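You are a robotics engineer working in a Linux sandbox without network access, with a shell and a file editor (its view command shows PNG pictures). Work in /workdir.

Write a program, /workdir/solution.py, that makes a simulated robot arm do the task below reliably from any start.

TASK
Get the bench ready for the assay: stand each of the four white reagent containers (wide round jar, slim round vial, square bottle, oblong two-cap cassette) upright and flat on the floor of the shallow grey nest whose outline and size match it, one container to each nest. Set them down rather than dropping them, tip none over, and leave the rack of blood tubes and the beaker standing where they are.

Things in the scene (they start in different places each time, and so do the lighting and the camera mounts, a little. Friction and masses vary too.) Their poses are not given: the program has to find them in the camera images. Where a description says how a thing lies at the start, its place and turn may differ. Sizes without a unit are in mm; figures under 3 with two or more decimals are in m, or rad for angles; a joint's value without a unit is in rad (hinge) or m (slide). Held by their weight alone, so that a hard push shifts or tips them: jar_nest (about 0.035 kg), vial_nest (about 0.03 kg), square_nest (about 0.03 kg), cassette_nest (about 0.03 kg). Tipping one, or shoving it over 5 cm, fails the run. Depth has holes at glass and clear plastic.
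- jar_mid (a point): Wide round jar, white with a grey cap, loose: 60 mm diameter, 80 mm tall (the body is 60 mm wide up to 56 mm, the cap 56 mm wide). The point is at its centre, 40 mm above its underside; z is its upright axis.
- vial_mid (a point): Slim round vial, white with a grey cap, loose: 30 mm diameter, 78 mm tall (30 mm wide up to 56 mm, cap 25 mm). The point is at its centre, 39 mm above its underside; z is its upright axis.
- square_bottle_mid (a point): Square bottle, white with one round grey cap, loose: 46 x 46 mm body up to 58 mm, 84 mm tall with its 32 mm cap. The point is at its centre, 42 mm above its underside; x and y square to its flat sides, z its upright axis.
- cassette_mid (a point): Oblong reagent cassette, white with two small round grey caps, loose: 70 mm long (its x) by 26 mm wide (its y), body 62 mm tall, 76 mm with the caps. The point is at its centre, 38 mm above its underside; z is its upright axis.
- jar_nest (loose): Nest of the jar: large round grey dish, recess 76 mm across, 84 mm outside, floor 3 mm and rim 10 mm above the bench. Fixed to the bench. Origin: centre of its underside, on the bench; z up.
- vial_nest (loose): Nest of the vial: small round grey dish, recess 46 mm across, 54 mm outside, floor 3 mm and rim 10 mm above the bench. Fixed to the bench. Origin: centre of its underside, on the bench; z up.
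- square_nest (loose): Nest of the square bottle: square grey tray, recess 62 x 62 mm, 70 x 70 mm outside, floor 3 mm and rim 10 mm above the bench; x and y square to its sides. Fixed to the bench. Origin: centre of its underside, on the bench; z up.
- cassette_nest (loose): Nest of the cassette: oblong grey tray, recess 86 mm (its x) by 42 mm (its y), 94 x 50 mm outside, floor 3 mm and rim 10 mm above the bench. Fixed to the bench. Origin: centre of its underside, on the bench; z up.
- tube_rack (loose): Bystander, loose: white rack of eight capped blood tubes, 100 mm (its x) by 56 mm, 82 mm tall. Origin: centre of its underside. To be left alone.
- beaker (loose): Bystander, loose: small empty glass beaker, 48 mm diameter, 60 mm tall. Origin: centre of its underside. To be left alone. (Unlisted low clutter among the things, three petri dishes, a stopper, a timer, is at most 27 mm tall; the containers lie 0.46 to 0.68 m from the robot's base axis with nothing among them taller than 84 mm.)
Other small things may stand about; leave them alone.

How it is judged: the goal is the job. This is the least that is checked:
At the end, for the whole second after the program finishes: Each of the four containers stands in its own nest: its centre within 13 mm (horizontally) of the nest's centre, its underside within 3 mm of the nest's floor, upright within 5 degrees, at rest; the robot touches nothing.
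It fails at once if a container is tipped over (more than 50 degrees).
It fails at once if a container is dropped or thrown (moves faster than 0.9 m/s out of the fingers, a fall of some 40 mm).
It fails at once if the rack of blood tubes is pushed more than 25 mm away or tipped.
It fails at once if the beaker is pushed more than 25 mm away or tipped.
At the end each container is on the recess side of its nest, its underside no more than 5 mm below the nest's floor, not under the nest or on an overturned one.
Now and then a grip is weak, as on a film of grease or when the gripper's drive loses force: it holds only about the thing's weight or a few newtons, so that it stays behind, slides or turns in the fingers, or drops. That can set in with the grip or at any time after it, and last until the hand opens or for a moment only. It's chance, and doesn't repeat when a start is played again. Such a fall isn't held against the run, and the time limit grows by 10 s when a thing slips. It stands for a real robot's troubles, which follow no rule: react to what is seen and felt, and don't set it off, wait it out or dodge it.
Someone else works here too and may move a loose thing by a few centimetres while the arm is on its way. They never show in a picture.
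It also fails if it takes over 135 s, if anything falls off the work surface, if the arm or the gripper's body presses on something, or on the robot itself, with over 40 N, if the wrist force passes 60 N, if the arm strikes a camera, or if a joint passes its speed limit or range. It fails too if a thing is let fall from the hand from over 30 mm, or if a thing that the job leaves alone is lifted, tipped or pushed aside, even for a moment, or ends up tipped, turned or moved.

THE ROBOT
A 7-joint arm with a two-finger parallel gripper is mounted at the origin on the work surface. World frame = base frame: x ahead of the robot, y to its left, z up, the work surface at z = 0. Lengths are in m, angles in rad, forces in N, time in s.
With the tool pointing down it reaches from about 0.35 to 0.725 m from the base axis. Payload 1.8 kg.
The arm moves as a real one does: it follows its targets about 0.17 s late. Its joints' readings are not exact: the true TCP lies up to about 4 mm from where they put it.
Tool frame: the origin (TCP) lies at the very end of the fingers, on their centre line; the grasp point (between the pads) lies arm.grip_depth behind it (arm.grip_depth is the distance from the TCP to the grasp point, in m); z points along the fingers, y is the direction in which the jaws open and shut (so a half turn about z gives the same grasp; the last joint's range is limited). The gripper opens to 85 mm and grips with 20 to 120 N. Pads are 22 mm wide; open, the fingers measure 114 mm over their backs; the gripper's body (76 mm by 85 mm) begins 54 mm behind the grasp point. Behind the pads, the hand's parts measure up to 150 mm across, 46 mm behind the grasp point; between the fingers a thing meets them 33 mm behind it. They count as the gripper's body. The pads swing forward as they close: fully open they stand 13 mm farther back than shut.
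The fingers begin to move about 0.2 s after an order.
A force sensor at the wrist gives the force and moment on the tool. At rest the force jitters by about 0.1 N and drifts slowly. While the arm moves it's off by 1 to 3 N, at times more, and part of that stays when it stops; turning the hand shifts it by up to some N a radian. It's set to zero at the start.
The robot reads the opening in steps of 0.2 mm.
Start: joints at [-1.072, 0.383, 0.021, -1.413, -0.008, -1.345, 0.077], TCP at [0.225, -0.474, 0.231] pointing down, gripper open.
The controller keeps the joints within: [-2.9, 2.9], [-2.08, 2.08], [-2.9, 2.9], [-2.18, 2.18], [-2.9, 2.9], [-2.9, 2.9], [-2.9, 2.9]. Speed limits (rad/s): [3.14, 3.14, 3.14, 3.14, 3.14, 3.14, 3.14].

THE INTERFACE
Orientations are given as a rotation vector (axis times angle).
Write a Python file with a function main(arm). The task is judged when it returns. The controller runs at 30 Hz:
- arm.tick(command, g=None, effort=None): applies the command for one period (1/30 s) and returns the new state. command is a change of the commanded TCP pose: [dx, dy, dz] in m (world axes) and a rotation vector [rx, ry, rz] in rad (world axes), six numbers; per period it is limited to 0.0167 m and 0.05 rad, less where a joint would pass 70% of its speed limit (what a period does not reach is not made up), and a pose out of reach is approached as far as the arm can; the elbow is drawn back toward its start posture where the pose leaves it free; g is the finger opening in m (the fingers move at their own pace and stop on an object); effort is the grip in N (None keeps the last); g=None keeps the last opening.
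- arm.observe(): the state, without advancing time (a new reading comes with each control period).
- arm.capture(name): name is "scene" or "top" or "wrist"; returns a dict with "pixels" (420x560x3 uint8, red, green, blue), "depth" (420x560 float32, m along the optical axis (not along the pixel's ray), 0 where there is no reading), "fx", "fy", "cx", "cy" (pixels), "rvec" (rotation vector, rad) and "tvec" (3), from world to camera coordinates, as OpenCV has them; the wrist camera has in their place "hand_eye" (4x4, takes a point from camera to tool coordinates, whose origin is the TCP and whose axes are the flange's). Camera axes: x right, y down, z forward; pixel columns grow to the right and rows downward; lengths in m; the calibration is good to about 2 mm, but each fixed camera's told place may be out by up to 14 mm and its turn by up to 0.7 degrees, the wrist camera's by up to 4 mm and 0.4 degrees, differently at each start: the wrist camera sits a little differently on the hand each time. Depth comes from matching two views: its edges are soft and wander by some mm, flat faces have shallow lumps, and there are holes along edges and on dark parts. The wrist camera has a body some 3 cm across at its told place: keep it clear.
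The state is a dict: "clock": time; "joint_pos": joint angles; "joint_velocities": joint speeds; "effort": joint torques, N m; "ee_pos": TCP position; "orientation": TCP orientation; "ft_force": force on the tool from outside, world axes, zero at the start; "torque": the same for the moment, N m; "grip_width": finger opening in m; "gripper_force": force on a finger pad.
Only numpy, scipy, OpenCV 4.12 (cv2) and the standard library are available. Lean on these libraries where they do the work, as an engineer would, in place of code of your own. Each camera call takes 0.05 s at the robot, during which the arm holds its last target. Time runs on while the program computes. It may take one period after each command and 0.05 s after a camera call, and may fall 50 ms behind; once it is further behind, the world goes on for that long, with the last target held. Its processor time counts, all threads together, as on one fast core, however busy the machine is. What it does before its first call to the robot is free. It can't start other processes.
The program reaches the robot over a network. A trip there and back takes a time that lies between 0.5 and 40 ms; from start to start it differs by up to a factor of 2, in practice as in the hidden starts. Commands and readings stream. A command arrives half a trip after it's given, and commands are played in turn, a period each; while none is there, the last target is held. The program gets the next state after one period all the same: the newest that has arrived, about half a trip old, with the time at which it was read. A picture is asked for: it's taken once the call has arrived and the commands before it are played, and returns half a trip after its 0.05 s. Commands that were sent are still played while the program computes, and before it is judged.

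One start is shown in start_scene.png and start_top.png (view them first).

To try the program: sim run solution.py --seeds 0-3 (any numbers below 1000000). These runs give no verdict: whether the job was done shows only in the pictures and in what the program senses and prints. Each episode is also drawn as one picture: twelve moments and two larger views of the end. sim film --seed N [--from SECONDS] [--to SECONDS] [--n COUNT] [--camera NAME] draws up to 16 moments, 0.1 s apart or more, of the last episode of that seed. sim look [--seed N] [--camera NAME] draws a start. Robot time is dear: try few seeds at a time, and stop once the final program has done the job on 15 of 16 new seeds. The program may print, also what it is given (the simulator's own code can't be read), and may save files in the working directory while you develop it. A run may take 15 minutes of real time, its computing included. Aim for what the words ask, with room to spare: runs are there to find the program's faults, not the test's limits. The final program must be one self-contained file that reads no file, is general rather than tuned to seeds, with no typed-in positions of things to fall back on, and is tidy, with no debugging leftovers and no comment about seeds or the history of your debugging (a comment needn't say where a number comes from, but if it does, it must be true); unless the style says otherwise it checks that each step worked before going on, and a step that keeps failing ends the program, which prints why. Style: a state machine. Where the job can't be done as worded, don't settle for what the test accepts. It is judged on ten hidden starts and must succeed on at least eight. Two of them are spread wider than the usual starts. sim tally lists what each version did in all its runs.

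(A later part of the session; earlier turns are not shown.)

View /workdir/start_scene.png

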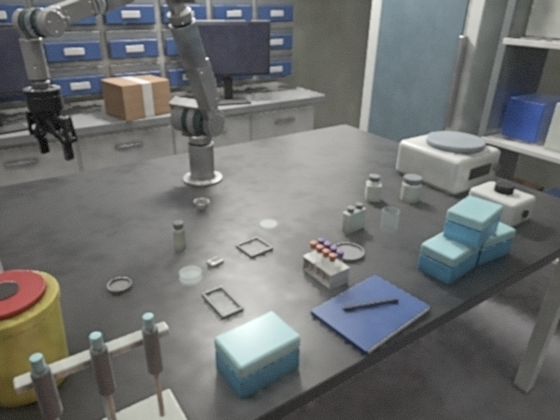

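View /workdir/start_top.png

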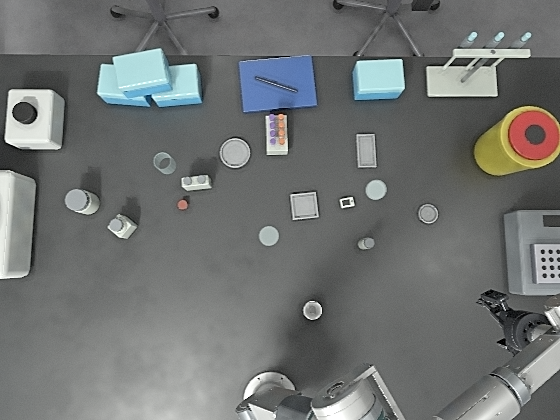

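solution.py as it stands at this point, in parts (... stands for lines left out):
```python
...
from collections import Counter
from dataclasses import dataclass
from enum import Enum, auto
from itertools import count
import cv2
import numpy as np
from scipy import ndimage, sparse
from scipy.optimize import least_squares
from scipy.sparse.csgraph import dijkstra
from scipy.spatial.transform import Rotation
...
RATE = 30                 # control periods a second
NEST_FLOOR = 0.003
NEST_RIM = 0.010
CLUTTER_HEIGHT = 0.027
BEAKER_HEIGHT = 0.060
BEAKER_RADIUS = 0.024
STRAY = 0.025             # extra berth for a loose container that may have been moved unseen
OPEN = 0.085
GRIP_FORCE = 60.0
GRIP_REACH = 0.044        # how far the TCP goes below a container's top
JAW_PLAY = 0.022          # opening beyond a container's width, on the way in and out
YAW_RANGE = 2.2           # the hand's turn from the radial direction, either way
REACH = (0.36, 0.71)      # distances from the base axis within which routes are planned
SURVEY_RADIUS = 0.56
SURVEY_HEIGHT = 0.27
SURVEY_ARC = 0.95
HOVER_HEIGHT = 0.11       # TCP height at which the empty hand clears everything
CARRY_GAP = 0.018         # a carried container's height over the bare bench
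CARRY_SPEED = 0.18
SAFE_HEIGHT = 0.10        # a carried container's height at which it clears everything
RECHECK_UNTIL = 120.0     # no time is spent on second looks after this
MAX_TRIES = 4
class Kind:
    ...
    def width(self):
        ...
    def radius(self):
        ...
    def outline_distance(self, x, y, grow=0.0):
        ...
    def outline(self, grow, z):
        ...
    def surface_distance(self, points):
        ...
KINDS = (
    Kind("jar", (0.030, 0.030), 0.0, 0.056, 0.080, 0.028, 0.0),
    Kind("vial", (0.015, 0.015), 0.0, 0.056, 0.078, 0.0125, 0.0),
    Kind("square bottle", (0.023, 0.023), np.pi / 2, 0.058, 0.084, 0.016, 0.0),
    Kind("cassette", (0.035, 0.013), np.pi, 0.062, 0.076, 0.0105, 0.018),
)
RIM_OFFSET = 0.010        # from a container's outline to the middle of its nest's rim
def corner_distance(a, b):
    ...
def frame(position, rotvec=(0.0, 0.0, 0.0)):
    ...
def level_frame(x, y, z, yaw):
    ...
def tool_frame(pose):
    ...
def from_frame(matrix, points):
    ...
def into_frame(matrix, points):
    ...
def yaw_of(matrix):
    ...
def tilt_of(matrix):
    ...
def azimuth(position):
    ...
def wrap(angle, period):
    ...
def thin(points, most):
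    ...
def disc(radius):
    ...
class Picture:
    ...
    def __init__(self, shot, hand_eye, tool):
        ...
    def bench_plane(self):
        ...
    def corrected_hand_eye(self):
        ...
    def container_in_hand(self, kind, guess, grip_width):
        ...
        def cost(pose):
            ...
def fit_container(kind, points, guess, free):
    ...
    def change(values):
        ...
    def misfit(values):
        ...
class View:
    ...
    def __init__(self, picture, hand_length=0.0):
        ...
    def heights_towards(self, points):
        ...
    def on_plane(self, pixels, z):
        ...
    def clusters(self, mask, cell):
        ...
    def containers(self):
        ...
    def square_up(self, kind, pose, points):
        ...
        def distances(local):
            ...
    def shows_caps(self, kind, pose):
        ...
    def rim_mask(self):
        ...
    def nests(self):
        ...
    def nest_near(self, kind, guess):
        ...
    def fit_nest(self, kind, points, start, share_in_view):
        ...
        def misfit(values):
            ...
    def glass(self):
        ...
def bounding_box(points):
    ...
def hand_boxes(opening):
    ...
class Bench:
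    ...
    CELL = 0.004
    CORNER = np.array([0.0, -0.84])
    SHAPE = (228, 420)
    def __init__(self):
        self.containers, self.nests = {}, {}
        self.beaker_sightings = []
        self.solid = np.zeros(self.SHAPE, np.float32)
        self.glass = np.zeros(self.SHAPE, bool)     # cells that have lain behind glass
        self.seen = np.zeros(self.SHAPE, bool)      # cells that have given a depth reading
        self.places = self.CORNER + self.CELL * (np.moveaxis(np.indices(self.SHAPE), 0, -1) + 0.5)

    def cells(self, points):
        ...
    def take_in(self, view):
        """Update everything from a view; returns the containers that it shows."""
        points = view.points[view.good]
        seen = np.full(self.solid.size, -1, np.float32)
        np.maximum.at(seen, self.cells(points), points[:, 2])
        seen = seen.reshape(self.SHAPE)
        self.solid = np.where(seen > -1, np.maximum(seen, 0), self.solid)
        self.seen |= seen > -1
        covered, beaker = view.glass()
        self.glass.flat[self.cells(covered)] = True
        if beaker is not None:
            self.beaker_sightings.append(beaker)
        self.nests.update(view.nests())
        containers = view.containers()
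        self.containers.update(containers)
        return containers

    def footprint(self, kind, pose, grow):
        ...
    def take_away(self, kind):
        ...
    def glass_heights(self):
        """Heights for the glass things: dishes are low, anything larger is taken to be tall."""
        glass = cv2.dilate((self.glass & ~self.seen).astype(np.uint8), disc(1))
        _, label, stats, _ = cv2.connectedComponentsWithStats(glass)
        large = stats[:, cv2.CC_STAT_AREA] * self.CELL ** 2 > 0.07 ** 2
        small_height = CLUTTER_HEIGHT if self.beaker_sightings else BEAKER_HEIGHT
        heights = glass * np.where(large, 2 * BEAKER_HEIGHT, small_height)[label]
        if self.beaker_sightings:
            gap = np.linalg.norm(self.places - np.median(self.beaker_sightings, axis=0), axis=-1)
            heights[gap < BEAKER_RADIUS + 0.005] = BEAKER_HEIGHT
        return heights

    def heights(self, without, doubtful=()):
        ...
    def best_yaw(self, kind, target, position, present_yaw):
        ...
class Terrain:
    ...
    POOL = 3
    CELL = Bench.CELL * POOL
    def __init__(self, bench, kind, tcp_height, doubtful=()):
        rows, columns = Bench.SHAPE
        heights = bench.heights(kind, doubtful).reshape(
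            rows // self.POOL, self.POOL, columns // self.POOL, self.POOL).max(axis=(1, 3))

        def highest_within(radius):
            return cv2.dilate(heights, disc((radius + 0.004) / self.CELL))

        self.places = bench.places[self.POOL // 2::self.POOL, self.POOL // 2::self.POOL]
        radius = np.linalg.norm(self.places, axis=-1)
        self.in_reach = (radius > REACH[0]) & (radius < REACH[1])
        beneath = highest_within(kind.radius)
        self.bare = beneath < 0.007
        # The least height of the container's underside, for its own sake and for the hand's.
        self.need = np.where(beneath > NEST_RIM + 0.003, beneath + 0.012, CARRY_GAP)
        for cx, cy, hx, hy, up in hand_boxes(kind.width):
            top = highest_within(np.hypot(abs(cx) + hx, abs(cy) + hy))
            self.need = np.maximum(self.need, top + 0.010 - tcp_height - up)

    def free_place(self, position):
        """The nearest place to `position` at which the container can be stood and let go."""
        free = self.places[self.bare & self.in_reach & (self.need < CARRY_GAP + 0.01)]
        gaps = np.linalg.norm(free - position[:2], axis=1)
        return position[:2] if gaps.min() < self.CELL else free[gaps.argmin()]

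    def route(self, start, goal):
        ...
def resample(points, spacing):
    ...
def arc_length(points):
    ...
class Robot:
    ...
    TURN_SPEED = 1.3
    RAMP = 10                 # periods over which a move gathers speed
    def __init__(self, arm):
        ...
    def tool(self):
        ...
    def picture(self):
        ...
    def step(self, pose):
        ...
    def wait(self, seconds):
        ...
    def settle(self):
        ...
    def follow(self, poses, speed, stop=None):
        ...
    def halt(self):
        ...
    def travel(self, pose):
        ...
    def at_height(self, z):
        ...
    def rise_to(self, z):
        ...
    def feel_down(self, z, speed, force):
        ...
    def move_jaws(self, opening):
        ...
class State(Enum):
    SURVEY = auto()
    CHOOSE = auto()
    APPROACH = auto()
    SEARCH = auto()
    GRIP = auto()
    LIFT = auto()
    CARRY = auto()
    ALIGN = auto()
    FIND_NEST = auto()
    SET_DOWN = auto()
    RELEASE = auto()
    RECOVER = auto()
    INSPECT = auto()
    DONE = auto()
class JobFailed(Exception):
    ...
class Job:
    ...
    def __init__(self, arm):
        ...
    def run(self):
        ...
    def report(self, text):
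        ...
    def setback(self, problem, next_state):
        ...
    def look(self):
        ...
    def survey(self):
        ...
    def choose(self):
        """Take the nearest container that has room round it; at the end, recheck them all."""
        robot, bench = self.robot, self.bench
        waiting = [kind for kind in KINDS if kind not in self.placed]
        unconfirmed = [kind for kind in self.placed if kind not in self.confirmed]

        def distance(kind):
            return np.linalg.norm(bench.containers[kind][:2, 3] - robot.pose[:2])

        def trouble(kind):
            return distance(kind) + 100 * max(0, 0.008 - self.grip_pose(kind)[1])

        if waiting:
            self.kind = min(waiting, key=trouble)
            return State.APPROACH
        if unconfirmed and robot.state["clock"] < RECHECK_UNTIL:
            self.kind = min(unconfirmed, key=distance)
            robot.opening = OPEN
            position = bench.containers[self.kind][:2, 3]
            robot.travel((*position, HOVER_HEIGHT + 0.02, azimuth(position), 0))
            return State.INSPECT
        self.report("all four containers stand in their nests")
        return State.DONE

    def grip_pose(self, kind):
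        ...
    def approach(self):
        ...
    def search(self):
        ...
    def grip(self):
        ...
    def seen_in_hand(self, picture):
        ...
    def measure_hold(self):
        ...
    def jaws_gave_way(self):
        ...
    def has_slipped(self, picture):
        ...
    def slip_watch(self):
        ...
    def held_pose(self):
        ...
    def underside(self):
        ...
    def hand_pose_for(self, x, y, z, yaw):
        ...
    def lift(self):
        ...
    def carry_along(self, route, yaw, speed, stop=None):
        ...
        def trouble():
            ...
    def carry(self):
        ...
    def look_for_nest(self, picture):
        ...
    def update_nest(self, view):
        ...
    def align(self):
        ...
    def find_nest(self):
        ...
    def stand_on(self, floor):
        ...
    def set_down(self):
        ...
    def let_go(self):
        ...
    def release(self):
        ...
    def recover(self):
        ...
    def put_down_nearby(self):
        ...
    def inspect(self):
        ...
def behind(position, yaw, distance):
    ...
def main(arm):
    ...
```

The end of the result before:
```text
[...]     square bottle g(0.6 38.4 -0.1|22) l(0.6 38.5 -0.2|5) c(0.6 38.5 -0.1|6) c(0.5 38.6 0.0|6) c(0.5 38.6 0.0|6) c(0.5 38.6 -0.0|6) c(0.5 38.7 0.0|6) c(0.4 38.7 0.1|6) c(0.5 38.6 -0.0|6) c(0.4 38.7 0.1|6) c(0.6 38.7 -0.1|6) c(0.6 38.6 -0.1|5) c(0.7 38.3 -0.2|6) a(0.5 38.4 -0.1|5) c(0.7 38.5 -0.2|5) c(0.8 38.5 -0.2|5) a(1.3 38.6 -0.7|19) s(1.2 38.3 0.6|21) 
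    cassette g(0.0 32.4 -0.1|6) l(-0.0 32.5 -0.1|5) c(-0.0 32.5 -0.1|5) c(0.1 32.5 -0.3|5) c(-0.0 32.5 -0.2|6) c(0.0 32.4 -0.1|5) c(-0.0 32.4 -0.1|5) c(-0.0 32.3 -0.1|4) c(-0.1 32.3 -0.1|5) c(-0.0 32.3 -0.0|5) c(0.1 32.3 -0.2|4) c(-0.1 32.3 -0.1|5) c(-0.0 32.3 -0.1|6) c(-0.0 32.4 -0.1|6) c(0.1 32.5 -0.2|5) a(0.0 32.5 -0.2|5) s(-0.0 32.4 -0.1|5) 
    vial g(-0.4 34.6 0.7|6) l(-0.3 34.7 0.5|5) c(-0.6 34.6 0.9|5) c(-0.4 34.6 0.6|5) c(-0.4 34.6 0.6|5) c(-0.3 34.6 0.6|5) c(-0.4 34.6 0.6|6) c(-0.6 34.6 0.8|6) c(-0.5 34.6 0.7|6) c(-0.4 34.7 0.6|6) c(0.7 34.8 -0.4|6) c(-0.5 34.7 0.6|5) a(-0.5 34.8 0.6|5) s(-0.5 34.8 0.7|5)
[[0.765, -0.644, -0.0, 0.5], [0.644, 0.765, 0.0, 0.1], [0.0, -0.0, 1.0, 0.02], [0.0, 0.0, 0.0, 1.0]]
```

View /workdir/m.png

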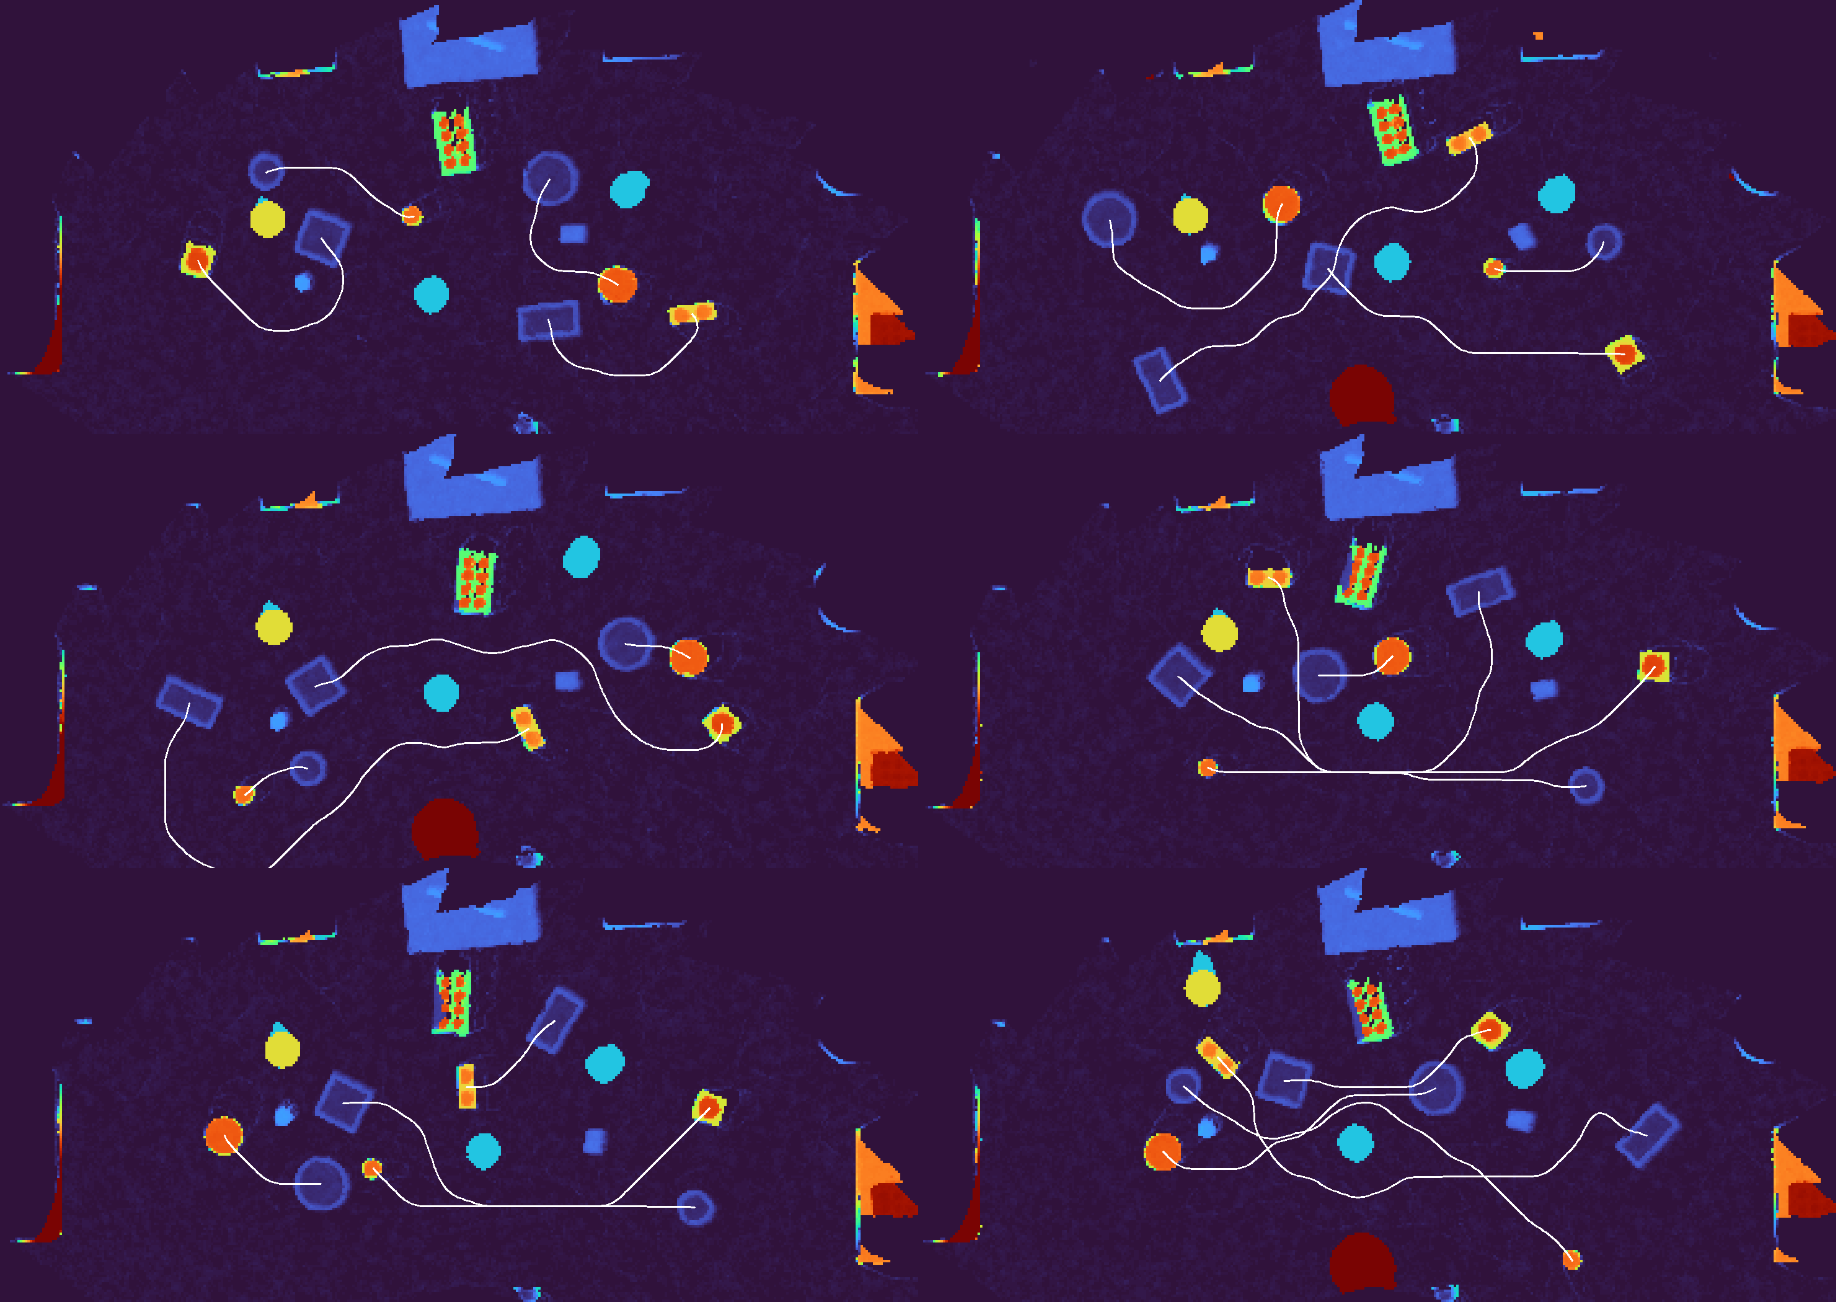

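```bash
cd /workdir; python3 - <<'E'
s=open('solution.py').read()
def rep(a,b):
    global s
    assert s.count(a)==1,(s.count(a),a)
    s=s.replace(a,b)
rep('''        if self.beaker_sightings:
            gap = np.linalg.norm(self.places - np.median(self.beaker_sightings, axis=0), axis=-1)
            heights[gap < BEAKER_RADIUS + 0.005] = BEAKER_HEIGHT
        return heights
''','''        return np.maximum(heights, self.beaker * BEAKER_HEIGHT)
''')
rep("if self.beaker_sightings else","if self.beaker.any() else")
rep("        self.beaker_sightings = []\n","")
rep("            self.beaker_sightings.append(beaker)\n","            self.beaker |= np.linalg.norm(self.places - beaker, axis=-1) < BEAKER_RADIUS + 0.003\n")
rep("        self.seen = np.zeros","        self.beaker = np.zeros(self.SHAPE, bool)\n        self.seen = np.zeros")
rep('''        rows, columns = Bench.SHAPE
        heights = bench.heights(kind, doubtful).reshape(
            rows // self.POOL, self.POOL, columns // self.POOL, self.POOL).max(axis=(1, 3))
''','''        rows, columns = Bench.SHAPE
        blocks = (rows // self.POOL, self.POOL, columns // self.POOL, self.POOL)
        heights = bench.heights(kind, doubtful).reshape(blocks).max(axis=(1, 3))
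        surveyed = ndimage.binary_fill_holes((bench.seen | bench.glass).reshape(blocks).any((1, 3)))
''')
rep("        self.in_reach = (radius > REACH[0]) & (radius < REACH[1])\n","        self.allowed = ((radius > REACH[0]) & (radius < REACH[1])\n                        & ndimage.binary_erosion(surveyed, disc(0.045 / self.CELL)))\n")
s=s.replace("self.in_reach","self.allowed")
rep('"""Take the nearest container that has room round it; at the end, recheck them all."""','"""Take the nearest container with a clear grip and route; at the end, recheck them all."""')
rep('''            return distance(kind) + 100 * max(0, 0.008 - self.grip_pose(kind)[1])
''','''            terrain = Terrain(bench, kind, kind.height - GRIP_REACH, waiting)
            route = terrain.route(bench.containers[kind][:3, 3], bench.nests[kind][:3, 3])
            squeeze = max(0, 0.008 - self.grip_pose(kind)[1])
            return distance(kind) + 10 * route[:, 2].max() + 100 * squeeze
''')
open('solution.py','w').write(s)
E
cat > inj_tail.py <<'E'

# ---- development fault injection
import random as _r
_tick=_Rec.tick
_F=dict(done=set(),on=None,t=None,n=0)
def _inj(s,c,g=None,e=None):
    st,_,k=s.ev[-1][1].partition(' ') if s.ev else ('','','')
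    now=s.st['clock']
    if k in INJ and k not in _F['done'] and st==INJ[k][0] and now-s.ev[-1][0]>INJ[k][1]:
        _F['done'].add(k);_F['on']=(s.st['grip_width']+INJ[k][3],now+INJ[k][2]);print('   INJECT',k,round(now,1),np.round(s.st['ee_pos'],3))
    if _F['on']:
        if g>0.01 or now>_F['on'][1]: _F['on']=None
        else: g=_F['on'][0]
    return _tick(s,c,g,e)
_Rec.tick=_inj
_carry=Job.carry
def _c(self):
    k=self.kind
    if k.name in NEST and ('n',k) not in _F['done']:
        _F['done'].add(('n',k));self.bench.nests[k]=self.bench.nests[k]@level_frame(*NEST[k.name]);print('   NEST belief shifted',k.name)
    return _carry(self)
Job.carry=_c
E
(cat solution.py rec_tail.py; echo "INJ={'vial':('carry',0.7,99,.004),'cassette':('carry',1.0,0.1,.004),'jar':('align',0.1,99,.004)};NEST={'square bottle':(.03,-.02,0,.15)}"; cat inj_tail.py) > inj.py; sim run inj.py --seeds 7-9
```

```text
seed 7: ran (122.69 s, 0.63 s of it while the program computed)
  peaks (forces smoothed over 0.04 s; joint_speed as a share of its limit): {'wrist_N': 9.19, 'joint_speed': 0.36}
  printed:
       INJECT jar 23.3 [ 0.557 -0.09   0.054]
      24.3 s  jar: slipped in the fingers
      26.1 s  jar: seated 4.4 mm off centre, underside at 2.9 mm, tilt 0.2 deg
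       INJECT vial 31.6 [ 0.318 -0.283  0.054]
      31.9 s  vial: slipped or was knocked on the way
      48.9 s  vial: seated 1.3 mm off centre, underside at 2.8 mm, tilt 0.4 deg
       NEST belief shifted square bottle
      58.3 s  square bottle: its nest has moved
      65.2 s  square bottle: seated 1.7 mm off centre, underside at 2.8 mm, tilt 0.2 deg
       INJECT cassette 72.7 [0.584 0.239 0.124]
      72.9 s  cassette: slipped or was knocked on the way
      74.9 s  cassette: not where it was last seen
      90.5 s  not seen: cassette
      90.5 s  cassette: not everything was found
      99.9 s  not seen: cassette
      99.9 s  cassette: not everything was found
     110.6 s  not seen: cassette
     110.6 s  cassette: not everything was found
     120.9 s  not seen: cassette
     120.9 s  cassette: not everything was found
     120.9 s  giving up: cassette: not everything was found (4 times)
    /workdir/data/r_22145168.pkl sur0 cho14 app14 gri16 lif18 car19 ali23 rec24 ins26 cho26 app26 gri28 lif30 car31 rec32 app35 gri36 lif38 car39 ali44 set45 rel47 ins49 cho49 app49 gri51 lif53 car54 ali58 car58 ali60 set62 rel64 ins65 cho65 app65 gri69 lif71 car72 rec73 app74 sea75 sur77 sur91 sur100 sur111
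seed 8: ran (93.98 s, 0.45 s of it while the program computed)
  peaks (forces smoothed over 0.04 s; joint_speed as a share of its limit): {'wrist_N': 13.95, 'joint_speed': 0.43}; upsets: ['jar was moved 16 mm at 22.5 s']
  printed:
       INJECT cassette 22.4 [0.57  0.147 0.049]
      22.8 s  cassette: slipped or was knocked on the way
      35.2 s  cassette: seated 0.9 mm off centre, underside at 2.9 mm, tilt 0.2 deg
       INJECT vial 41.7 [ 0.559 -0.207  0.052]
      41.9 s  vial: slipped or was knocked on the way
      53.2 s  vial: seated 1.5 mm off centre, underside at 2.9 mm, tilt 0.7 deg
       NEST belief shifted square bottle
      58.5 s  square bottle: slipped or was knocked on the way
      66.1 s  square bottle: its nest has moved
      70.8 s  square bottle: seated 1.9 mm off centre, underside at 2.9 mm, tilt 0.3 deg
       INJECT jar 86.0 [ 0.443 -0.406  0.055]
      86.3 s  jar: slipped or was knocked on the way
      88.0 s  jar: seated 2.2 mm off centre, underside at 3.2 mm, tilt 0.2 deg
      90.4 s  vial: seated 2.2 mm off centre, underside at 3.0 mm, tilt 0.6 deg
      92.3 s  cassette: seated 0.8 mm off centre, underside at 3.0 mm, tilt 0.1 deg
      92.3 s  all four containers stand in their nests
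    /workdir/data/r_22146114.pkl sur0 cho14 app14 gri18 lif21 car21 rec23 app24 gri25 lif27 car28 ali31 set32 rel34 ins35 cho35 app35 gri38 lif40 car41 rec42 app43 gri44 lif46 car47 ali49 set50 rel52 ins53 cho53 app53 gri55 lif58 car58 rec58 app60 gri61 lif63 car64 ali66 car66 ali67 set67 rel69 ins71 cho71 app71 gri76 lif78 car79 ali86 rec86 ins88 cho88 ins90 cho90 ins92 cho92
seed 9: ran (99.24 s, 0.38 s of it while the program computed)
  peaks (forces smoothed over 0.04 s; joint_speed as a share of its limit): {'wrist_N': 6.62, 'joint_speed': 0.53}; upsets: ['jar was moved 22 mm at 17.1 s']
  printed:
       INJECT jar 28.8 [0.357 0.374 0.053]
      29.0 s  jar: slipped or was knocked on the way
      30.8 s  jar: seated 2.1 mm off centre, underside at 3.0 mm, tilt 0.1 deg
       INJECT vial 36.1 [0.498 0.075 0.053]
      36.4 s  vial: slipped or was knocked on the way
      48.3 s  vial: seated 1.0 mm off centre, underside at 2.9 mm, tilt 1.1 deg
       INJECT cassette 55.7 [ 0.356 -0.281  0.052]
      56.0 s  cassette: slipped or was knocked on the way
      74.0 s  cassette: seated 1.1 mm off centre, underside at 2.9 mm, tilt 0.3 deg
       NEST belief shifted square bottle
      83.7 s  square bottle: its nest is not under it
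      90.8 s  square bottle: seated 1.4 mm off centre, underside at 2.8 mm, tilt 0.2 deg
      93.1 s  vial: seated 1.2 mm off centre, underside at 2.8 mm, tilt 1.0 deg
      96.2 s  cassette: seated 1.9 mm off centre, underside at 2.8 mm, tilt 0.4 deg
      97.6 s  jar: seated 1.9 mm off centre, underside at 3.0 mm, tilt 0.1 deg
      97.6 s  all four containers stand in their nests
    /workdir/data/r_22145920.pkl sur0 cho15 app15 gri21 lif23 car24 ali29 rec29 ins31 cho31 app31 gri32 lif35 car35 rec36 app38 gri38 lif41 car42 ali44 set45 rel47 ins48 cho48 app48 gri52 lif54 car55 rec56 app58 gri59 lif61 car62 ali70 set71 rel72 ins74 cho74 app74 gri77 lif79 car80 ali83 fin84 car85 ali87 set87 rel89 ins91 cho91 ins93 cho93 ins96 cho96 ins97 cho98
seed 7 drawn, picture: /workdir/pics/film_15_7.png
seed 8 drawn, picture: /workdir/pics/film_15_8.png
seed 9 drawn, picture: /workdir/pics/film_15_9.png
3 run
```

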